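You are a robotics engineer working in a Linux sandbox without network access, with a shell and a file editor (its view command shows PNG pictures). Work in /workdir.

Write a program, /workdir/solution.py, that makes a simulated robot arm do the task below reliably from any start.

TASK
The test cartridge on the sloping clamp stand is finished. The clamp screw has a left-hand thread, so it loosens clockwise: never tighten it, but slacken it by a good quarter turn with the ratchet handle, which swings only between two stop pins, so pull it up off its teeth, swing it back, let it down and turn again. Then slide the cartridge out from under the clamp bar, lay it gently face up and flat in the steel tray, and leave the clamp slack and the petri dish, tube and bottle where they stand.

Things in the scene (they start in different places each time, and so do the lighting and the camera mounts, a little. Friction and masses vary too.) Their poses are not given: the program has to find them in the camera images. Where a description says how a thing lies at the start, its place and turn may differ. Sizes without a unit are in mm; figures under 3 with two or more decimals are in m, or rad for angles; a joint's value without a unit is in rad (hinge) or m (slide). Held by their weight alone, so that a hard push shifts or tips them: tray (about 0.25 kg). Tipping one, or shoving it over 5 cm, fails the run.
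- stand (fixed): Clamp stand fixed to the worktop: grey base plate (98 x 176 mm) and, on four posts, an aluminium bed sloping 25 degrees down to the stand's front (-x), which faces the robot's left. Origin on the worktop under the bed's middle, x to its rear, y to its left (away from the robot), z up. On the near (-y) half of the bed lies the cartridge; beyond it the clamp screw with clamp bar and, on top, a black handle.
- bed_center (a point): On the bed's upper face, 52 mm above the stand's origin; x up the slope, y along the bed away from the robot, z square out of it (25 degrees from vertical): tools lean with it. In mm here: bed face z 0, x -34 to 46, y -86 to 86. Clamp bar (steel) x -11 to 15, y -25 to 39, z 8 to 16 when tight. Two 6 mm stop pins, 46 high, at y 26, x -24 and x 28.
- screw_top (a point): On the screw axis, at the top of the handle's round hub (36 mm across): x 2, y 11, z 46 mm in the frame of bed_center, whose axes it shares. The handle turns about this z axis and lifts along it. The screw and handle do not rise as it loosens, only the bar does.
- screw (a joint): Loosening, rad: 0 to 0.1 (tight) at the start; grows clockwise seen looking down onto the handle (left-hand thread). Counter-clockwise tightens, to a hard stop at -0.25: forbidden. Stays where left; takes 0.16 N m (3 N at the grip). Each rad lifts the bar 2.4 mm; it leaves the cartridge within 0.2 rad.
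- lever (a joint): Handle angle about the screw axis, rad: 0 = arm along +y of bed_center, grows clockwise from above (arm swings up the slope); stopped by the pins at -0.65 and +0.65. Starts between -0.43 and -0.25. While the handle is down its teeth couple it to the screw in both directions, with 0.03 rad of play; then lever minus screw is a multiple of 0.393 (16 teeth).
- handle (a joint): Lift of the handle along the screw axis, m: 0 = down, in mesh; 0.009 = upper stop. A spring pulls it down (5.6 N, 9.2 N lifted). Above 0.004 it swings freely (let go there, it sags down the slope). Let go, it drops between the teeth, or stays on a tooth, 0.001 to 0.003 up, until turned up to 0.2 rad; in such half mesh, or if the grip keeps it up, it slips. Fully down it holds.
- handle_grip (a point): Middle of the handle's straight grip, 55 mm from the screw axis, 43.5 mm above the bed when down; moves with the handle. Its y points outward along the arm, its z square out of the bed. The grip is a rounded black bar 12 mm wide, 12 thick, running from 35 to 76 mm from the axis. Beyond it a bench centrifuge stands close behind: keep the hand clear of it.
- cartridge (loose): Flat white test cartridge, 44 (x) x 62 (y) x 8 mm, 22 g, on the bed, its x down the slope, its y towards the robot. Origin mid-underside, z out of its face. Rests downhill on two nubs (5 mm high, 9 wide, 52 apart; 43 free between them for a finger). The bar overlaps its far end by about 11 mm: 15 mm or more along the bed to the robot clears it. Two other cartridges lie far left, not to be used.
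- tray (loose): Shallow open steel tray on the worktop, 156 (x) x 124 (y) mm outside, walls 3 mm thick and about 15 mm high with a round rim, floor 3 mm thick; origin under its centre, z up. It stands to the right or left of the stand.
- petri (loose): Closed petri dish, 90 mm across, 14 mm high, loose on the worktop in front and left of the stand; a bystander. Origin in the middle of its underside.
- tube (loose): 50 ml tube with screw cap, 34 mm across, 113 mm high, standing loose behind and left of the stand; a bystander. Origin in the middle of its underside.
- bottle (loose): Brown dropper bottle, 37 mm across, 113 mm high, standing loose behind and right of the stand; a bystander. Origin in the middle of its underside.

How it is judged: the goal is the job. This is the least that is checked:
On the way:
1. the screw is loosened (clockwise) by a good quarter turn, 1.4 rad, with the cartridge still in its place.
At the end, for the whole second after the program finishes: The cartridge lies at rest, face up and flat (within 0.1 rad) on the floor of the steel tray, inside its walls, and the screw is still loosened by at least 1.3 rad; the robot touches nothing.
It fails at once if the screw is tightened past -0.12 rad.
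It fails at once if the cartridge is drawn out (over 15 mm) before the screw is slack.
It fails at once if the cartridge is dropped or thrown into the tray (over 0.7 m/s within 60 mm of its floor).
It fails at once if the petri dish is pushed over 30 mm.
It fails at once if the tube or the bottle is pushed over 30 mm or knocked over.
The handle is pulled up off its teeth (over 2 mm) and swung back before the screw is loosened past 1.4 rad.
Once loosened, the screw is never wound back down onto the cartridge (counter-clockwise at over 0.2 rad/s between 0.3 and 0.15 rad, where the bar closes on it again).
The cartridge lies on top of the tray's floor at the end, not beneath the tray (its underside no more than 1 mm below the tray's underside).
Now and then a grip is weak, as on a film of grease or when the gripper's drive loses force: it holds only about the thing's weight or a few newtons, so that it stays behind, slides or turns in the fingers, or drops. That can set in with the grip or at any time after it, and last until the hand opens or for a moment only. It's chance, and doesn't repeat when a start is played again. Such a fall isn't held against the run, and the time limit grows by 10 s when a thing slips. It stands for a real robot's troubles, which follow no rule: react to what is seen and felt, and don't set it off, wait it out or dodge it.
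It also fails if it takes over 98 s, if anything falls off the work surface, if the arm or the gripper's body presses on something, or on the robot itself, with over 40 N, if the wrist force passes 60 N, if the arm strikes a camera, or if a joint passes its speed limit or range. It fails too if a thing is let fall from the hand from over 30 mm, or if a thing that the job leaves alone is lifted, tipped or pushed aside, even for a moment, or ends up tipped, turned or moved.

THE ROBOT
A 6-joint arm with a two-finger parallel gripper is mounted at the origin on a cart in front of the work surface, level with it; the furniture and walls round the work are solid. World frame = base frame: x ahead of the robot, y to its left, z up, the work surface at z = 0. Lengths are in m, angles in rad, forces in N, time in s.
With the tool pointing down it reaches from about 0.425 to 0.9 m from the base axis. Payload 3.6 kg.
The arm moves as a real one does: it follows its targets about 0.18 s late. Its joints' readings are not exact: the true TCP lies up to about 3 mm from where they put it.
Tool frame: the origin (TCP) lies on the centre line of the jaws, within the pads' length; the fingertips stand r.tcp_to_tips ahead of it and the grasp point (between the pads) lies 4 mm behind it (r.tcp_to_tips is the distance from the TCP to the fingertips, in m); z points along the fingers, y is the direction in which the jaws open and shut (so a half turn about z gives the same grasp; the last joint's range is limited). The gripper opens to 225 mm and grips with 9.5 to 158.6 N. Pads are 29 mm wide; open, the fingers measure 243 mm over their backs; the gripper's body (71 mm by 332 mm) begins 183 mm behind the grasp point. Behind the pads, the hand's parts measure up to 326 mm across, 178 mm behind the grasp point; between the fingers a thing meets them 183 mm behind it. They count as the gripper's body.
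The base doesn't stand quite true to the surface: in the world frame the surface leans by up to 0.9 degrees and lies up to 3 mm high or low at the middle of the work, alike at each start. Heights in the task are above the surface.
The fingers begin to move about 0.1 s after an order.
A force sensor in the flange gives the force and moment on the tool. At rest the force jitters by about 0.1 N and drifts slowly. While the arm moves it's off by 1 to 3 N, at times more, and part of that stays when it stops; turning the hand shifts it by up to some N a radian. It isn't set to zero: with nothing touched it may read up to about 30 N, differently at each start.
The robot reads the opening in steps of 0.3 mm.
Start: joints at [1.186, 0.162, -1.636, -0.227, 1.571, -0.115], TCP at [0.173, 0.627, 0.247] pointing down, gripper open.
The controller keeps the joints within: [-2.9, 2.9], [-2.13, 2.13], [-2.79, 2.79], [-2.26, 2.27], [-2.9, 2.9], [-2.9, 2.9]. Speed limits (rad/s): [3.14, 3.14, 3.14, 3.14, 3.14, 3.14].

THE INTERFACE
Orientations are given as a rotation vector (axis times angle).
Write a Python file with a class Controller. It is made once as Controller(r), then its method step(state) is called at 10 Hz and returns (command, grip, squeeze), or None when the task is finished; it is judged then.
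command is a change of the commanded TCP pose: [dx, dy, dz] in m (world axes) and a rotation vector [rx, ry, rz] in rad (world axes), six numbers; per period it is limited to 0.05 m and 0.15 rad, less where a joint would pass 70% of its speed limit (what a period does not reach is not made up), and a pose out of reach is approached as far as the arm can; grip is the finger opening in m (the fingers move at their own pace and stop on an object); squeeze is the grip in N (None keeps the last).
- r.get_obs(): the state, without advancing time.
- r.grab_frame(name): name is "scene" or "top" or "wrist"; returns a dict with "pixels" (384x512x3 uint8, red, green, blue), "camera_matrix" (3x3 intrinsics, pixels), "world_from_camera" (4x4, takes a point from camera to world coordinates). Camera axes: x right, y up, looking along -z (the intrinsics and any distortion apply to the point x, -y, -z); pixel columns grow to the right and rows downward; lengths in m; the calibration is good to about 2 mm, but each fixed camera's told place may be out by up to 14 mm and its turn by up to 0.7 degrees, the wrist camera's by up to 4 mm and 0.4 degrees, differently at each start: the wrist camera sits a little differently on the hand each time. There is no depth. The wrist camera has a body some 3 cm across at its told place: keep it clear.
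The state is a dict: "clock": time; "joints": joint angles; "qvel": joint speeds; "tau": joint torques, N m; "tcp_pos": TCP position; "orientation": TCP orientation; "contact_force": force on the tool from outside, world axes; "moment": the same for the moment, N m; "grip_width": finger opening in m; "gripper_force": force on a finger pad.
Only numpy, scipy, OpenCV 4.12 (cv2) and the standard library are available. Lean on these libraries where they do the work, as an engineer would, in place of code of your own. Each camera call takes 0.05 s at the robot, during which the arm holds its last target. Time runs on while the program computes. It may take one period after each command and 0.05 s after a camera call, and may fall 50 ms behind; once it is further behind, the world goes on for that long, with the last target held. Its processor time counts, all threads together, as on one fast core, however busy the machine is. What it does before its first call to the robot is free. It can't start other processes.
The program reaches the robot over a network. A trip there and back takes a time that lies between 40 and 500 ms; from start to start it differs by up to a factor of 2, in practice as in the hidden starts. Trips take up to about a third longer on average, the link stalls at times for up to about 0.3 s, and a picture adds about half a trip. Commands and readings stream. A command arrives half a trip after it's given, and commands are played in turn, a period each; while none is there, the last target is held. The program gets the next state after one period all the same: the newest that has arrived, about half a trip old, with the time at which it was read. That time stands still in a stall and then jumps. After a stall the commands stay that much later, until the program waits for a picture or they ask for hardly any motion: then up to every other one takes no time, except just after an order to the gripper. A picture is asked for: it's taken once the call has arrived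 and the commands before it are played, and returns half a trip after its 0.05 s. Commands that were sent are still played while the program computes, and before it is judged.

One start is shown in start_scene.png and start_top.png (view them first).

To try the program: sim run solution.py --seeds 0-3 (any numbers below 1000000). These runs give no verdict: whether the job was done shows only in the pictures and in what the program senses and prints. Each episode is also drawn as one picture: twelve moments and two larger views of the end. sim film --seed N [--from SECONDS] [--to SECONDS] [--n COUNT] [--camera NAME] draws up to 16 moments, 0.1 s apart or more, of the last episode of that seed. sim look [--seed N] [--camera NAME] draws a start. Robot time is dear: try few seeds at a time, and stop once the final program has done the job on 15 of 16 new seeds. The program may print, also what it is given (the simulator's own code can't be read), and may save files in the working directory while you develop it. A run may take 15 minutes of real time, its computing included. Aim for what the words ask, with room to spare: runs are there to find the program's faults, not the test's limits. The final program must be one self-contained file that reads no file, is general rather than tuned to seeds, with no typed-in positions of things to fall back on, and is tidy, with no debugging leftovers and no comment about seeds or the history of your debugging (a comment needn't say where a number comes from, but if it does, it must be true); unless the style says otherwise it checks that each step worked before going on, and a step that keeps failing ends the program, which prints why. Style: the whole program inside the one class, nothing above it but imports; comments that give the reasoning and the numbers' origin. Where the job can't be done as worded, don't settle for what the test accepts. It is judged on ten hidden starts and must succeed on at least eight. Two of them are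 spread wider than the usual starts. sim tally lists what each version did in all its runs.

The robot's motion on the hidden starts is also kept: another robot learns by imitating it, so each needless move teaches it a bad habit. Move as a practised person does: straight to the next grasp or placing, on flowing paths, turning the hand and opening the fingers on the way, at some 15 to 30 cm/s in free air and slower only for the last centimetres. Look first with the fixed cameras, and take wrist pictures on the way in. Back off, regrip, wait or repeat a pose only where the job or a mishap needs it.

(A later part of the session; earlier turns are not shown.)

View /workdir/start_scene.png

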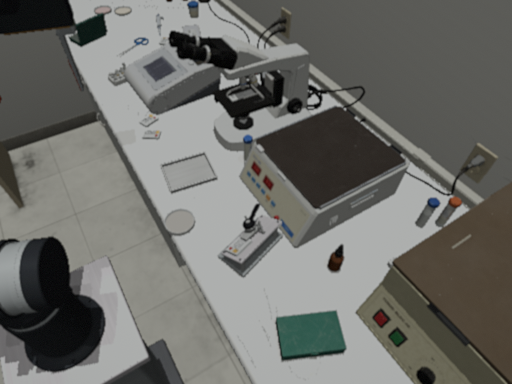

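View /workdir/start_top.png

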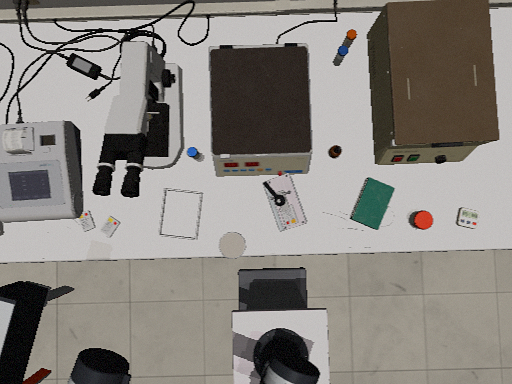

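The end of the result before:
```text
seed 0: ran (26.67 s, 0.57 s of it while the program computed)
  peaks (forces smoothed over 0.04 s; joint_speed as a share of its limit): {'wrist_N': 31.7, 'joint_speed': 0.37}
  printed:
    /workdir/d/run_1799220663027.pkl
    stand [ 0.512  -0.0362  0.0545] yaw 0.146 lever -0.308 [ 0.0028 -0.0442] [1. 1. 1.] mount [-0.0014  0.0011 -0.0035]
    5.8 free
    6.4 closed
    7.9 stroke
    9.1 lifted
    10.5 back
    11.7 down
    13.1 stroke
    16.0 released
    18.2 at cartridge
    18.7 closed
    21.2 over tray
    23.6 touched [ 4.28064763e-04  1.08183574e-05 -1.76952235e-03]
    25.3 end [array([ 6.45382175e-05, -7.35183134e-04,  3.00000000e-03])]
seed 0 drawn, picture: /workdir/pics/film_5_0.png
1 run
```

```bash
cd /workdir; cat > show.py <<'E'
import pickle,glob,sys,numpy as np
from scipy.spatial.transform import Rotation as Ro
np.set_printoptions(precision=1,suppress=True,linewidth=200,floatmode='fixed')
fn=sorted(glob.glob('d/run_*'))[int(sys.argv[1])] if sys.argv[1][0]=='-' else glob.glob('d/run_*%s*'%sys.argv[1])[0]
D=pickle.load(open(fn,'rb'));B=D['bed'];Bi=np.linalg.inv(B);N={}
for i,w in D['notes']: N[i]=N.get(i,'')+' '+w
t0,t1=map(float,sys.argv[2:4]);f0=None
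for i,(st,T,op) in enumerate(D['log']):
    if not t0<=st['clock']<=t1: continue
    if f0 is None: f0=st['contact_force'];m0=st['moment']
    R=Bi[:3,:3]@Ro.from_rotvec(st['orientation']).as_matrix();lev=np.arctan2(R[0,0],R[1,0]);p=(Bi@np.r_[st['tcp_pos'],1])[:3]*1e3;q=(Bi@T)[:3,3]*1e3
    F=Bi[:3,:3]@(st['contact_force']-f0);e=np.array([np.sin(lev),np.cos(lev),0]);t=np.array([e[1],-e[0],0]);M=Bi[:3,:3]@(st['moment']-m0)
    print('%.2f'%st['clock'],'lev %.3f'%lev,p,'cmdz %.1f'%q[2],'F t,r,z',np.array([F@t,F@e,F[2]]),'Mz %.3f'%M[2],'w %.1f g %.1f'%(st['grip_width']*1e3,st['gripper_force']),N.get(i,''))
E
python3 show.py -1 5.3 26
```

View /workdir/pics/film_5_0.png

```text
5.33 lev -0.277 [-10.6  56.4  63.0] cmdz 38.7 F t,r,z [0.0 0.0 0.0] Mz 0.000 w 36.3 g 0.0 
5.42 lev -0.289 [-11.8  60.3  57.5] cmdz 37.5 F t,r,z [-1.3 -0.9 -0.7] Mz 0.003 w 34.3 g 0.0 
5.53 lev -0.292 [-11.2  65.4  53.1] cmdz 37.5 F t,r,z [ 2.0 -0.1  2.6] Mz 0.004 w 34.1 g 0.0 
5.61 lev -0.294 [-11.7  65.2  48.0] cmdz 37.5 F t,r,z [ 0.2 -0.4  1.3] Mz -0.011 w 34.1 g 0.0 
5.71 lev -0.296 [-12.5  63.8  42.8] cmdz 37.5 F t,r,z [ 1.3 -0.8  0.4] Mz -0.004 w 34.1 g 0.0 
5.82 lev -0.297 [-13.0  62.9  40.0] cmdz 37.5 F t,r,z [ 0.4 -0.7  0.6] Mz -0.004 w 34.1 g 0.0  free
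5.92 lev -0.297 [-13.2  62.5  38.9] cmdz 37.5 F t,r,z [ 0.6 -0.4  1.0] Mz -0.003 w 34.1 g 0.0 
6.02 lev -0.297 [-13.3  62.2  38.5] cmdz 37.5 F t,r,z [ 0.2 -0.6  1.1] Mz -0.025 w 34.1 g 0.0 
6.12 lev -0.297 [-13.4  62.1  38.4] cmdz 37.5 F t,r,z [-0.1 -0.4  0.9] Mz -0.005 w 31.9 g 0.0 
6.22 lev -0.298 [-13.5  62.0  38.3] cmdz 37.5 F t,r,z [-0.0 -0.6  0.8] Mz -0.010 w 19.4 g 0.0 
6.32 lev -0.298 [-13.3  62.0  38.2] cmdz 37.5 F t,r,z [ 5.2 -1.3 -0.2] Mz 0.250 w 11.9 g 15.7 
6.42 lev -0.298 [-13.2  62.0  38.2] cmdz 37.5 F t,r,z [ 4.4 -0.5  1.4] Mz 0.198 w 11.9 g 16.0  closed
6.52 lev -0.298 [-13.2  62.0  38.2] cmdz 37.5 F t,r,z [ 4.3 -0.1  1.2] Mz 0.182 w 11.9 g 16.0 
6.62 lev -0.298 [-13.2  62.1  38.2] cmdz 37.5 F t,r,z [ 4.2 -0.1  1.4] Mz 0.194 w 11.9 g 16.0 
6.72 lev -0.298 [-13.2  62.0  38.2] cmdz 37.5 F t,r,z [3.7 0.2 1.9] Mz 0.213 w 11.9 g 16.0 
6.82 lev -0.287 [-12.7  62.1  38.1] cmdz 37.5 F t,r,z [4.3 5.7 3.8] Mz 0.234 w 11.9 g 16.0 
6.92 lev -0.255 [-11.2  62.5  37.9] cmdz 37.5 F t,r,z [6.4 9.9 9.3] Mz 0.332 w 12.2 g 16.0 
7.03 lev -0.199 [-8.8 63.0 37.5] cmdz 37.5 F t,r,z [ 7.9 18.9 14.2] Mz 0.438 w 12.2 g 16.1 
7.12 lev -0.140 [-6.2 63.5 37.0] cmdz 37.5 F t,r,z [ 6.7 20.8 18.3] Mz 0.433 w 12.5 g 16.2 
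7.22 lev -0.071 [-3.0 63.9 36.3] cmdz 37.5 F t,r,z [ 5.8 20.4 21.5] Mz 0.410 w 12.7 g 16.1 
7.32 lev 0.000 [ 0.5 64.1 36.0] cmdz 37.5 F t,r,z [ 6.4 22.9 22.1] Mz 0.433 w 12.7 g 16.3 
7.42 lev 0.072 [ 4.3 64.1 36.1] cmdz 37.5 F t,r,z [ 6.7 22.0 22.1] Mz 0.443 w 12.7 g 16.3 
7.51 lev 0.138 [ 7.9 63.9 36.1] cmdz 37.5 F t,r,z [ 6.6 16.1 19.3] Mz 0.467 w 12.7 g 16.2 
7.61 lev 0.211 [11.8 63.6 36.2] cmdz 37.5 F t,r,z [ 7.8  0.8 15.2] Mz 0.460 w 12.7 g 16.1 
7.72 lev 0.290 [15.9 62.8 36.1] cmdz 37.5 F t,r,z [ 8.4 -1.1 15.9] Mz 0.487 w 12.7 g 16.2 
7.83 lev 0.368 [20.0 61.5 36.1] cmdz 37.5 F t,r,z [ 8.9  3.4 15.4] Mz 0.489 w 12.7 g 16.2 
7.92 lev 0.434 [23.3 60.2 36.2] cmdz 37.9 F t,r,z [ 9.3  6.4 16.5] Mz 0.499 w 12.7 g 16.2  stroke
8.02 lev 0.487 [25.9 59.0 36.2] cmdz 39.1 F t,r,z [10.9  9.0 14.4] Mz 0.504 w 12.7 g 16.2 
8.12 lev 0.528 [27.9 58.0 36.2] cmdz 41.0 F t,r,z [11.3 10.0 15.0] Mz 0.483 w 12.7 g 15.9 
8.22 lev 0.550 [29.2 57.3 36.2] cmdz 42.9 F t,r,z [14.0  8.7 15.4] Mz 0.411 w 12.7 g 15.9 
8.32 lev 0.559 [29.6 57.1 36.5] cmdz 44.1 F t,r,z [14.7  5.6 11.2] Mz 0.421 w 12.7 g 15.9 
8.42 lev 0.563 [29.8 56.9 37.0] cmdz 44.5 F t,r,z [14.3  2.3  3.8] Mz 0.418 w 12.7 g 15.8 
8.53 lev 0.565 [30.4 56.1 37.7] cmdz 44.5 F t,r,z [12.9 13.4 -0.5] Mz 0.397 w 12.2 g 15.9 
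8.62 lev 0.566 [31.2 54.9 38.4] cmdz 44.5 F t,r,z [12.0 20.9 -2.5] Mz 0.271 w 11.9 g 16.0 
8.72 lev 0.567 [31.4 54.3 38.9] cmdz 44.5 F t,r,z [ 5.4 23.7 -4.6] Mz -0.063 w 11.9 g 16.0 
8.82 lev 0.568 [31.5 54.1 39.3] cmdz 44.5 F t,r,z [ 2.4 23.9 -6.9] Mz -0.197 w 11.9 g 16.0 
8.93 lev 0.568 [31.5 54.1 39.5] cmdz 44.5 F t,r,z [ 2.1 24.0 -6.2] Mz -0.231 w 11.9 g 16.0 
9.02 lev 0.568 [31.5 54.0 39.5] cmdz 44.5 F t,r,z [ 1.8 23.8 -6.0] Mz -0.243 w 11.9 g 16.0 
9.12 lev 0.569 [31.6 54.0 39.5] cmdz 44.5 F t,r,z [ 1.9 23.6 -6.1] Mz -0.236 w 11.9 g 16.0  lifted
9.22 lev 0.569 [31.6 54.0 39.5] cmdz 44.5 F t,r,z [ 2.0 23.6 -5.9] Mz -0.246 w 11.9 g 16.0 
9.32 lev 0.569 [31.6 54.0 39.5] cmdz 44.5 F t,r,z [ 1.7 23.5 -5.8] Mz -0.257 w 11.9 g 16.0 
9.43 lev 0.569 [31.6 54.0 39.5] cmdz 44.5 F t,r,z [ 1.9 22.9 -5.9] Mz -0.241 w 11.9 g 16.0 
9.45 lev 0.569 [31.6 54.0 39.5] cmdz 44.5 F t,r,z [ 1.9 22.5 -6.1] Mz -0.232 w 11.9 g 16.0 
9.62 lev 0.534 [30.2 55.0 40.6] cmdz 44.5 F t,r,z [-0.6 19.6 -4.6] Mz -0.313 w 11.9 g 16.0 
9.72 lev 0.489 [28.2 56.2 41.9] cmdz 44.5 F t,r,z [-0.1 15.4 -6.3] Mz -0.309 w 11.9 g 16.0 
9.82 lev 0.430 [25.4 57.6 42.4] cmdz 44.5 F t,r,z [-0.9 17.3 -6.7] Mz -0.308 w 11.9 g 16.0 
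9.91 lev 0.368 [22.4 59.0 42.6] cmdz 44.5 F t,r,z [-1.2 17.0 -6.5] Mz -0.300 w 11.9 g 16.0 
10.03 lev 0.285 [18.2 60.5 42.7] cmdz 44.5 F t,r,z [-2.2 17.6 -7.0] Mz -0.263 w 11.9 g 16.0 
10.12 lev 0.219 [14.7 61.4 42.8] cmdz 44.5 F t,r,z [-0.4 19.7 -7.3] Mz -0.205 w 11.9 g 16.0 
10.22 lev 0.146 [11.0 62.2 42.9] cmdz 44.5 F t,r,z [-0.0 18.0 -6.1] Mz -0.186 w 11.9 g 16.0 
10.32 lev 0.073 [ 7.1 62.6 42.9] cmdz 44.5 F t,r,z [ 1.6 19.2 -6.6] Mz -0.151 w 11.9 g 16.0 
10.42 lev 0.001 [ 3.3 62.8 43.0] cmdz 44.5 F t,r,z [ 1.3 19.4 -5.6] Mz -0.088 w 11.9 g 16.0 
10.53 lev -0.077 [-0.8 62.8 43.1] cmdz 44.1 F t,r,z [ 1.9 15.1 -6.2] Mz -0.057 w 11.9 g 16.0  back
10.62 lev -0.134 [-3.8 62.6 43.1] cmdz 42.9 F t,r,z [ 1.5  9.7 -6.9] Mz -0.061 w 11.9 g 16.0 
10.72 lev -0.182 [-6.3 62.3 43.1] cmdz 40.9 F t,r,z [ 0.1  4.3 -6.5] Mz -0.076 w 11.9 g 16.0 
10.82 lev -0.205 [-7.6 62.1 43.1] cmdz 38.8 F t,r,z [ 1.8  3.9 -7.0] Mz -0.017 w 11.9 g 16.0 
10.92 lev -0.218 [-8.5 62.0 43.0] cmdz 37.6 F t,r,z [ 5.0  2.8 -6.5] Mz 0.163 w 11.9 g 16.0 
11.03 lev -0.224 [-8.9 61.7 42.1] cmdz 37.2 F t,r,z [ 8.0 11.5 -5.9] Mz 0.312 w 11.9 g 16.0 
11.12 lev -0.226 [-9.1 61.9 41.1] cmdz 37.2 F t,r,z [ 7.8 -1.7 -5.5] Mz 0.338 w 11.9 g 16.0 
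11.22 lev -0.228 [-9.4 62.1 39.8] cmdz 37.2 F t,r,z [ 7.0 -5.4  0.7] Mz 0.328 w 11.9 g 16.0 
11.32 lev -0.229 [-9.6 62.2 38.8] cmdz 37.2 F t,r,z [ 8.3 -8.5  4.1] Mz 0.348 w 11.9 g 16.0 
11.42 lev -0.229 [-9.6 62.3 38.1] cmdz 37.2 F t,r,z [ 9.1 -9.4  4.1] Mz 0.297 w 11.9 g 16.0 
11.53 lev -0.230 [-9.7 62.2 37.8] cmdz 37.2 F t,r,z [ 9.5 -8.0  2.2] Mz 0.299 w 11.9 g 16.0 
11.62 lev -0.230 [-9.6 62.2 37.7] cmdz 37.2 F t,r,z [ 9.3 -8.6  3.1] Mz 0.291 w 11.9 g 16.0 
11.72 lev -0.230 [-9.7 62.2 37.7] cmdz 37.2 F t,r,z [ 9.2 -8.8  3.5] Mz 0.293 w 11.9 g 16.0  down
11.82 lev -0.230 [-9.7 62.2 37.7] cmdz 37.2 F t,r,z [ 9.4 -8.6  3.3] Mz 0.290 w 11.9 g 16.0 
11.92 lev -0.230 [-9.7 62.3 37.7] cmdz 37.2 F t,r,z [ 9.4 -8.7  3.6] Mz 0.302 w 11.9 g 16.0 
12.02 lev -0.230 [-9.7 62.3 37.7] cmdz 37.2 F t,r,z [ 9.2 -8.6  3.5] Mz 0.316 w 11.9 g 16.0 
12.12 lev -0.228 [-9.6 62.2 37.7] cmdz 37.2 F t,r,z [ 9.2 -6.9  4.2] Mz 0.330 w 11.9 g 16.0 
12.22 lev -0.201 [-8.5 62.5 37.5] cmdz 37.2 F t,r,z [10.7 -2.8  8.0] Mz 0.432 w 12.2 g 16.0 
12.32 lev -0.154 [-6.5 62.8 37.1] cmdz 37.2 F t,r,z [10.1  4.7 12.8] Mz 0.468 w 12.2 g 16.0 
12.41 lev -0.098 [-4.1 63.1 36.5] cmdz 37.2 F t,r,z [ 8.8 10.5 16.6] Mz 0.471 w 12.5 g 16.0 
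12.52 lev -0.024 [-1.0 63.3 35.7] cmdz 37.2 F t,r,z [ 7.4 16.9 20.8] Mz 0.467 w 13.0 g 15.8 
12.62 lev 0.047 [ 2.5 63.3 35.6] cmdz 37.2 F t,r,z [ 7.0 17.8 22.2] Mz 0.500 w 13.0 g 15.9 
12.72 lev 0.120 [ 6.3 63.3 35.7] cmdz 37.2 F t,r,z [ 8.4 14.6 18.6] Mz 0.525 w 13.0 g 16.0 
12.81 lev 0.186 [ 9.9 63.0 35.8] cmdz 37.2 F t,r,z [ 8.4  4.0 16.3] Mz 0.511 w 13.0 g 16.1 
12.92 lev 0.265 [14.1 62.5 35.7] cmdz 37.2 F t,r,z [10.1 -6.4 13.3] Mz 0.506 w 13.0 g 16.2 
13.02 lev 0.338 [17.8 61.5 35.8] cmdz 37.2 F t,r,z [11.1 -1.6 12.8] Mz 0.534 w 13.0 g 16.2 
13.12 lev 0.409 [21.4 60.2 35.9] cmdz 37.2 F t,r,z [10.4  1.2 13.7] Mz 0.534 w 13.0 g 16.1  stroke
13.22 lev 0.472 [24.5 58.8 35.9] cmdz 37.2 F t,r,z [11.5  5.3 12.8] Mz 0.532 w 13.0 g 16.1 
13.32 lev 0.517 [26.7 57.7 35.9] cmdz 37.2 F t,r,z [14.5  7.5 12.1] Mz 0.481 w 13.0 g 16.0 
13.42 lev 0.543 [28.0 57.0 35.9] cmdz 37.2 F t,r,z [14.6  7.0 14.0] Mz 0.468 w 12.7 g 16.0 
13.52 lev 0.553 [28.6 56.7 35.9] cmdz 37.2 F t,r,z [14.9  6.6 14.4] Mz 0.485 w 12.7 g 15.9 
13.62 lev 0.557 [28.8 56.6 35.9] cmdz 37.2 F t,r,z [15.4  6.9 14.0] Mz 0.491 w 12.7 g 15.9 
13.72 lev 0.558 [28.9 56.5 35.9] cmdz 37.2 F t,r,z [15.0  6.5 14.3] Mz 0.453 w 12.7 g 15.9 
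13.82 lev 0.559 [28.9 56.5 35.8] cmdz 37.2 F t,r,z [15.0  6.9 14.3] Mz 0.455 w 12.7 g 15.9 
13.93 lev 0.559 [28.9 56.5 35.9] cmdz 37.2 F t,r,z [15.2  6.9 14.5] Mz 0.450 w 12.7 g 15.9 
14.02 lev 0.559 [28.9 56.5 35.9] cmdz 37.2 F t,r,z [15.1  6.8 14.5] Mz 0.453 w 12.7 g 15.9 
14.12 lev 0.559 [29.0 56.5 35.9] cmdz 37.2 F t,r,z [15.0  6.7 14.3] Mz 0.447 w 12.7 g 15.9 
14.22 lev 0.559 [28.9 56.5 35.9] cmdz 37.2 F t,r,z [15.1  6.7 14.4] Mz 0.458 w 12.7 g 15.9 
14.32 lev 0.559 [28.9 56.5 35.9] cmdz 37.2 F t,r,z [14.9  6.8 14.3] Mz 0.457 w 12.7 g 15.9 
14.41 lev 0.559 [29.0 56.5 35.9] cmdz 37.2 F t,r,z [15.0  6.6 14.5] Mz 0.464 w 12.7 g 15.9 
14.52 lev 0.559 [28.9 56.5 35.9] cmdz 37.2 F t,r,z [15.1  6.5 14.4] Mz 0.463 w 12.7 g 15.9 
14.62 lev 0.559 [28.9 56.5 35.8] cmdz 37.2 F t,r,z [15.1  6.8 14.4] Mz 0.448 w 12.7 g 15.9 
14.72 lev 0.559 [29.0 56.5 35.9] cmdz 37.2 F t,r,z [15.1  6.7 14.3] Mz 0.457 w 12.7 g 15.9 
14.81 lev 0.559 [28.9 56.5 35.9] cmdz 37.2 F t,r,z [14.9  6.9 14.4] Mz 0.466 w 12.7 g 15.9 
14.92 lev 0.559 [28.9 56.5 35.9] cmdz 37.2 F t,r,z [15.1  6.8 14.3] Mz 0.465 w 12.7 g 15.9 
15.03 lev 0.559 [29.0 56.5 35.9] cmdz 37.2 F t,r,z [15.2  6.7 14.4] Mz 0.453 w 12.7 g 15.9 
15.12 lev 0.559 [29.0 56.5 35.9] cmdz 37.2 F t,r,z [15.1  6.6 14.4] Mz 0.453 w 12.7 g 15.9 
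15.22 lev 0.559 [28.9 56.5 35.9] cmdz 37.2 F t,r,z [15.0  6.7 14.3] Mz 0.462 w 12.7 g 15.9 
15.32 lev 0.559 [28.9 56.5 35.9] cmdz 37.2 F t,r,z [15.1  6.8 14.4] Mz 0.452 w 12.7 g 15.9 
15.42 lev 0.559 [28.9 56.5 35.9] cmdz 37.2 F t,r,z [15.2  6.4 14.3] Mz 0.453 w 12.7 g 15.9 
15.52 lev 0.559 [29.0 56.5 35.9] cmdz 37.2 F t,r,z [15.3  6.7 14.3] Mz 0.453 w 12.7 g 15.9 
15.62 lev 0.559 [28.9 56.5 35.8] cmdz 37.2 F t,r,z [15.2  6.8 14.4] Mz 0.468 w 12.7 g 15.9 
15.72 lev 0.559 [28.9 56.5 35.9] cmdz 37.2 F t,r,z [15.2  6.7 14.3] Mz 0.465 w 12.7 g 15.9 
15.82 lev 0.559 [28.9 56.5 35.9] cmdz 37.2 F t,r,z [15.2  6.7 14.4] Mz 0.452 w 12.7 g 15.9 
15.92 lev 0.559 [28.8 56.5 35.8] cmdz 37.2 F t,r,z [10.2  5.3  7.8] Mz 0.161 w 13.3 g 2.2 
16.02 lev 0.560 [28.3 55.3 35.0] cmdz 39.2 F t,r,z [6.7 3.0 0.4] Mz 0.086 w 23.3 g 0.0  released
16.12 lev 0.562 [28.4 55.0 35.2] cmdz 45.0 F t,r,z [5.9 3.0 0.4] Mz 0.080 w 29.4 g 0.0 
16.22 lev 0.565 [29.2 55.1 35.9] cmdz 54.8 F t,r,z [6.6 3.1 0.6] Mz 0.086 w 29.9 g 0.0 
16.32 lev 0.567 [29.8 55.4 37.0] cmdz 64.3 F t,r,z [6.5 3.0 0.2] Mz 0.102 w 30.5 g 0.0 
16.40 lev 0.570 [30.7 55.9 38.7] cmdz 69.4 F t,r,z [7.1 3.8 0.9] Mz 0.106 w 38.2 g 0.0 
16.52 lev 0.571 [30.9 52.3 40.7] cmdz 70.3 F t,r,z [ 6.5  1.7 -1.7] Mz 0.097 w 51.5 g 0.0 
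16.62 lev 0.569 [31.1 52.2 48.4] cmdz 69.0 F t,r,z [ 6.6  3.4 -0.8] Mz 0.074 w 53.7 g 0.0 
16.72 lev 0.561 [30.7 50.7 57.7] cmdz 67.7 F t,r,z [5.2 3.8 1.2] Mz 0.067 w 54.0 g 0.0 
16.82 lev 0.517 [29.9 47.1 68.2] cmdz 65.2 F t,r,z [5.2 6.6 4.8] Mz 0.090 w 54.0 g 0.0 
16.92 lev 0.452 [27.5 37.4 72.6] cmdz 59.7 F t,r,z [5.3 4.1 1.0] Mz 0.106 w 54.0 g 0.0 
17.02 lev 0.358 [22.7 20.3 72.6] cmdz 50.6 F t,r,z [5.9 2.4 2.0] Mz 0.071 w 54.0 g 0.0 
17.12 lev 0.255 [17.3  0.6 70.5] cmdz 39.4 F t,r,z [4.3 0.8 2.6] Mz 0.058 w 54.0 g 0.0 
17.23 lev 0.154 [ 12.5 -17.2  67.9] cmdz 29.2 F t,r,z [4.1 0.3 0.5] Mz 0.054 w 54.0 g 0.0 
17.32 lev 0.088 [  9.3 -28.7  63.5] cmdz 21.5 F t,r,z [ 3.5 -1.5  1.5] Mz 0.039 w 54.0 g 0.0 
17.43 lev 0.039 [  6.1 -36.5  56.9] cmdz 16.4 F t,r,z [ 2.0 -3.0  1.8] Mz 0.049 w 54.0 g 0.0 
17.52 lev 0.020 [  5.2 -38.4  50.3] cmdz 13.1 F t,r,z [ 1.2 -0.1  1.1] Mz 0.042 w 54.0 g 0.0 
17.62 lev 0.011 [  4.7 -39.6  40.9] cmdz 11.2 F t,r,z [1.7 0.2 0.9] Mz 0.054 w 54.0 g 0.0 
17.72 lev 0.008 [  4.5 -40.0  32.5] cmdz 10.5 F t,r,z [ 1.9 -1.4  0.8] Mz 0.052 w 54.0 g 0.0 
17.82 lev 0.007 [  4.5 -40.2  26.1] cmdz 10.5 F t,r,z [3.2 0.1 1.1] Mz 0.041 w 54.0 g 0.0 
17.92 lev 0.005 [  4.3 -40.9  20.5] cmdz 10.5 F t,r,z [2.2 0.5 1.1] Mz 0.037 w 54.0 g 0.0 
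18.02 lev 0.003 [  4.0 -42.3  15.7] cmdz 10.5 F t,r,z [ 2.8 -0.3  0.5] Mz 0.035 w 54.0 g 0.0 
18.12 lev 0.002 [  3.9 -43.1  13.3] cmdz 10.5 F t,r,z [ 2.6 -0.1  0.6] Mz 0.035 w 54.0 g 0.0 
18.22 lev 0.001 [  3.8 -43.5  12.1] cmdz 10.5 F t,r,z [ 3.1 -0.3  0.5] Mz 0.036 w 54.0 g 0.0  at cartridge
18.32 lev 0.001 [  3.8 -43.8  11.5] cmdz 10.5 F t,r,z [3.1 0.1 1.0] Mz 0.036 w 54.0 g 0.0 
18.42 lev 0.001 [  3.8 -43.9  11.3] cmdz 10.5 F t,r,z [ 2.9 -0.1  0.9] Mz 0.047 w 54.0 g 0.0 
18.52 lev 0.001 [  3.8 -44.0  11.2] cmdz 10.5 F t,r,z [ 2.9 -0.0  1.1] Mz 0.024 w 52.9 g 0.0 
18.62 lev 0.001 [  3.7 -44.0  11.1] cmdz 10.5 F t,r,z [ 2.7 -0.1  0.8] Mz 0.018 w 43.8 g 11.0 
18.73 lev 0.001 [  3.7 -44.0  11.1] cmdz 10.6 F t,r,z [ 2.8 -0.3  1.6] Mz 0.020 w 43.8 g 12.0  closed
18.82 lev 0.001 [  3.7 -44.0  11.1] cmdz 10.9 F t,r,z [ 2.8 -0.2  1.8] Mz 0.024 w 43.8 g 12.0 
18.93 lev 0.001 [  3.7 -44.0  11.1] cmdz 11.5 F t,r,z [ 3.0 -0.3  1.9] Mz 0.006 w 43.8 g 12.0 
19.02 lev 0.000 [  3.7 -44.0  11.1] cmdz 12.1 F t,r,z [ 3.1 -0.1  1.8] Mz 0.006 w 43.8 g 12.0 
19.12 lev 0.000 [  4.0 -44.0  11.0] cmdz 12.4 F t,r,z [-0.8 -0.2 13.9] Mz 0.035 w 43.8 g 12.0 
19.22 lev -0.001 [  4.1 -44.0  10.8] cmdz 12.5 F t,r,z [-4.7 -1.6 27.3] Mz 0.035 w 43.8 g 12.0 
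19.32 lev -0.001 [  6.0 -44.2  10.7] cmdz 13.4 F t,r,z [-0.4 -0.3  9.3] Mz 0.036 w 43.8 g 12.0 
19.42 lev -0.000 [  8.9 -45.3  10.8] cmdz 16.7 F t,r,z [2.2 0.6 0.5] Mz 0.021 w 43.8 g 12.0 
19.52 lev 0.000 [ 11.4 -48.1  11.4] cmdz 22.7 F t,r,z [3.2 0.8 1.0] Mz 0.014 w 43.8 g 12.0 
19.62 lev 0.000 [ 12.8 -52.5  12.1] cmdz 26.7 F t,r,z [2.4 0.9 0.3] Mz 0.023 w 43.8 g 12.0 
19.72 lev 0.001 [ 13.8 -57.4  13.4] cmdz 23.9 F t,r,z [ 2.7 -0.6  0.1] Mz 0.012 w 43.8 g 12.0 
19.82 lev 0.000 [ 14.8 -61.8  16.0] cmdz 14.0 F t,r,z [ 2.9 -0.7 -0.1] Mz 0.024 w 43.8 g 12.0 
19.93 lev 0.001 [ 17.1 -66.0  20.3] cmdz 0.8 F t,r,z [ 2.5 -0.3  1.2] Mz 0.008 w 43.8 g 12.0 
20.02 lev -0.002 [ 19.7 -70.5  21.6] cmdz -12.6 F t,r,z [-1.3 -1.1  0.3] Mz -0.013 w 43.8 g 12.0 
20.12 lev -0.003 [ 28.5 -71.5  19.6] cmdz -26.4 F t,r,z [-0.3 -0.1  2.2] Mz -0.020 w 43.8 g 12.0 
20.22 lev -0.003 [ 42.3 -70.7  13.4] cmdz -40.7 F t,r,z [ 0.0 -1.7  3.1] Mz -0.071 w 43.8 g 12.0 
20.32 lev -0.000 [ 63.6 -66.2   4.8] cmdz -55.1 F t,r,z [ 1.5 -0.1 17.6] Mz -0.017 w 43.8 g 12.1 
20.41 lev 0.002 [ 82.7 -65.2  -4.8] cmdz -69.6 F t,r,z [ 3.5 -0.3  1.2] Mz -0.103 w 43.8 g 12.0 
20.52 lev 0.005 [106.3 -63.5 -19.7] cmdz -83.6 F t,r,z [ 6.0 -1.2  0.4] Mz -0.139 w 43.8 g 12.0 
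20.61 lev 0.007 [121.7 -62.1 -30.8] cmdz -95.8 F t,r,z [ 4.0  1.2 -0.1] Mz -0.145 w 43.8 g 12.0 
20.72 lev 0.006 [137.6 -62.4 -46.7] cmdz -105.5 F t,r,z [ 2.4 -1.2 -1.8] Mz -0.117 w 43.8 g 12.0 
20.82 lev 0.006 [152.3 -61.5 -61.1] cmdz -113.2 F t,r,z [ 2.6 -1.0  0.2] Mz -0.157 w 43.8 g 12.0 
20.92 lev 0.006 [166.4 -59.9 -74.8] cmdz -119.0 F t,r,z [ 3.3 -1.0 -0.7] Mz -0.167 w 43.8 g 12.0 
21.02 lev 0.006 [177.5 -58.8 -87.4] cmdz -122.5 F t,r,z [ 3.5 -0.3  0.7] Mz -0.152 w 43.8 g 12.0 
21.12 lev 0.006 [184.1 -57.5 -98.1] cmdz -123.6 F t,r,z [3.0 0.7 0.5] Mz -0.127 w 43.8 g 12.0 
21.22 lev 0.008 [ 187.1  -55.1 -107.0] cmdz -123.7 F t,r,z [4.2 0.9 1.2] Mz -0.149 w 43.8 g 12.0  over tray
21.32 lev 0.009 [ 188.0  -52.6 -113.7] cmdz -123.9 F t,r,z [ 1.8 -0.5  0.6] Mz -0.126 w 43.8 g 12.0 
21.42 lev 0.010 [ 188.9  -50.3 -117.9] cmdz -124.3 F t,r,z [2.1 0.2 1.4] Mz -0.125 w 43.8 g 12.0 
21.52 lev 0.011 [ 189.0  -49.2 -120.2] cmdz -124.7 F t,r,z [2.9 0.0 1.3] Mz -0.181 w 43.8 g 12.0 
21.62 lev 0.010 [ 187.5  -49.9 -121.9] cmdz -125.2 F t,r,z [2.4 0.1 1.0] Mz -0.139 w 43.8 g 12.0 
21.73 lev 0.010 [ 186.5  -50.5 -122.7] cmdz -125.6 F t,r,z [2.6 0.0 1.4] Mz -0.136 w 43.8 g 12.0 
21.82 lev 0.010 [ 185.8  -50.9 -123.3] cmdz -126.1 F t,r,z [2.6 0.6 1.2] Mz -0.126 w 43.8 g 12.0 
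21.93 lev 0.010 [ 185.3  -51.1 -123.9] cmdz -126.5 F t,r,z [2.6 0.2 1.8] Mz -0.138 w 43.8 g 12.0 
22.02 lev 0.010 [ 184.9  -51.3 -124.4] cmdz -126.9 F t,r,z [2.6 0.0 1.5] Mz -0.130 w 43.8 g 12.0 
22.12 lev 0.010 [ 184.6  -51.3 -124.8] cmdz -127.3 F t,r,z [2.8 0.2 1.3] Mz -0.118 w 43.8 g 12.0 
22.23 lev 0.010 [ 184.4  -51.4 -125.3] cmdz -127.5 F t,r,z [2.6 0.0 1.3] Mz -0.137 w 43.8 g 12.0 
22.32 lev 0.010 [ 184.1  -51.4 -125.7] cmdz -127.8 F t,r,z [2.4 0.1 1.6] Mz -0.138 w 43.8 g 12.0 
22.43 lev 0.010 [ 183.9  -51.4 -126.2] cmdz -128.0 F t,r,z [2.5 0.2 1.6] Mz -0.123 w 43.8 g 12.0 
22.52 lev 0.010 [ 183.7  -51.4 -126.5] cmdz -128.2 F t,r,z [2.5 0.1 1.4] Mz -0.130 w 43.8 g 12.0 
22.61 lev 0.010 [ 183.6  -51.4 -126.8] cmdz -128.4 F t,r,z [ 2.6 -0.4  1.5] Mz -0.142 w 43.8 g 12.0 
22.73 lev 0.010 [ 183.4  -51.4 -127.1] cmdz -128.7 F t,r,z [ 2.7 -0.1  1.2] Mz -0.138 w 43.8 g 12.0 
22.82 lev 0.010 [ 183.4  -51.3 -127.3] cmdz -128.9 F t,r,z [2.2 0.4 1.2] Mz -0.137 w 43.8 g 12.0 
22.92 lev 0.009 [ 183.2  -51.3 -127.5] cmdz -129.1 F t,r,z [2.6 0.1 1.5] Mz -0.155 w 43.8 g 12.0 
23.02 lev 0.010 [ 183.2  -51.3 -127.8] cmdz -129.3 F t,r,z [ 2.7 -0.1  1.6] Mz -0.152 w 43.8 g 12.0 
23.12 lev 0.010 [ 183.0  -51.4 -128.0] cmdz -129.5 F t,r,z [2.7 0.0 1.4] Mz -0.132 w 43.8 g 12.0 
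23.22 lev 0.010 [ 183.0  -51.3 -128.2] cmdz -129.8 F t,r,z [ 2.5 -0.1  1.4] Mz -0.144 w 43.8 g 12.0 
23.32 lev 0.010 [ 182.9  -51.3 -128.4] cmdz -130.0 F t,r,z [ 3.0 -0.4  3.1] Mz -0.060 w 43.8 g 12.0 
23.43 lev 0.010 [ 183.0  -51.2 -128.5] cmdz -130.2 F t,r,z [ 3.7 -0.8  5.2] Mz 0.048 w 43.8 g 12.0 
23.52 lev 0.010 [ 183.0  -51.1 -128.7] cmdz -130.4 F t,r,z [ 3.7 -1.2  6.8] Mz 0.063 w 43.8 g 12.0 
23.62 lev 0.010 [ 183.0  -51.0 -128.9] cmdz -128.9 F t,r,z [ 4.2 -1.0  7.0] Mz 0.044 w 43.8 g 12.0  touched [ 4.28064763e-04  1.08183574e-05 -1.76952235e-03]
23.71 lev 0.010 [ 182.9  -51.0 -129.1] cmdz -128.9 F t,r,z [ 4.2 -1.1  7.1] Mz 0.010 w 43.8 g 12.0 
23.82 lev 0.010 [ 182.9  -50.9 -129.3] cmdz -128.9 F t,r,z [ 4.5 -1.0  8.1] Mz 0.050 w 43.8 g 12.0 
23.92 lev 0.010 [ 182.9  -50.9 -129.3] cmdz -128.9 F t,r,z [ 4.8 -1.6  8.6] Mz 0.114 w 43.8 g 12.0 
24.01 lev 0.010 [ 183.0  -50.8 -129.3] cmdz -128.9 F t,r,z [4.2 0.2 3.2] Mz -0.164 w 44.0 g 1.3 
24.06 lev 0.010 [ 182.9  -50.9 -129.3] cmdz -127.7 F t,r,z [ 3.6 -0.3  1.9] Mz -0.112 w 47.6 g 0.0 
24.06 lev 0.010 [ 182.9  -50.9 -129.3] cmdz -124.1 F t,r,z [ 3.6 -0.3  1.9] Mz -0.112 w 47.6 g 0.0 
24.31 lev 0.009 [ 182.1  -51.5 -129.6] cmdz -118.0 F t,r,z [3.1 0.1 1.2] Mz -0.138 w 54.0 g 0.0 
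24.43 lev 0.009 [ 181.6  -51.9 -129.8] cmdz -110.8 F t,r,z [3.2 0.1 1.6] Mz -0.139 w 54.0 g 0.0 
24.52 lev 0.009 [ 181.3  -52.1 -129.8] cmdz -104.8 F t,r,z [ 3.2 -0.2  1.6] Mz -0.160 w 54.0 g 0.0 
24.62 lev 0.009 [ 181.5  -52.2 -129.3] cmdz -101.2 F t,r,z [2.5 0.3 1.4] Mz -0.151 w 54.0 g 0.0 
24.72 lev 0.008 [ 181.4  -52.9 -127.8] cmdz -100.0 F t,r,z [ 2.7 -0.7  0.6] Mz -0.135 w 54.0 g 0.0 
24.82 lev 0.008 [ 181.7  -54.2 -124.5] cmdz -100.0 F t,r,z [ 0.9 -0.5 -1.0] Mz -0.122 w 54.0 g 0.0  end [array([ 6.45382175e-05, -7.35183134e-04,  3.00000000e-03])]
```

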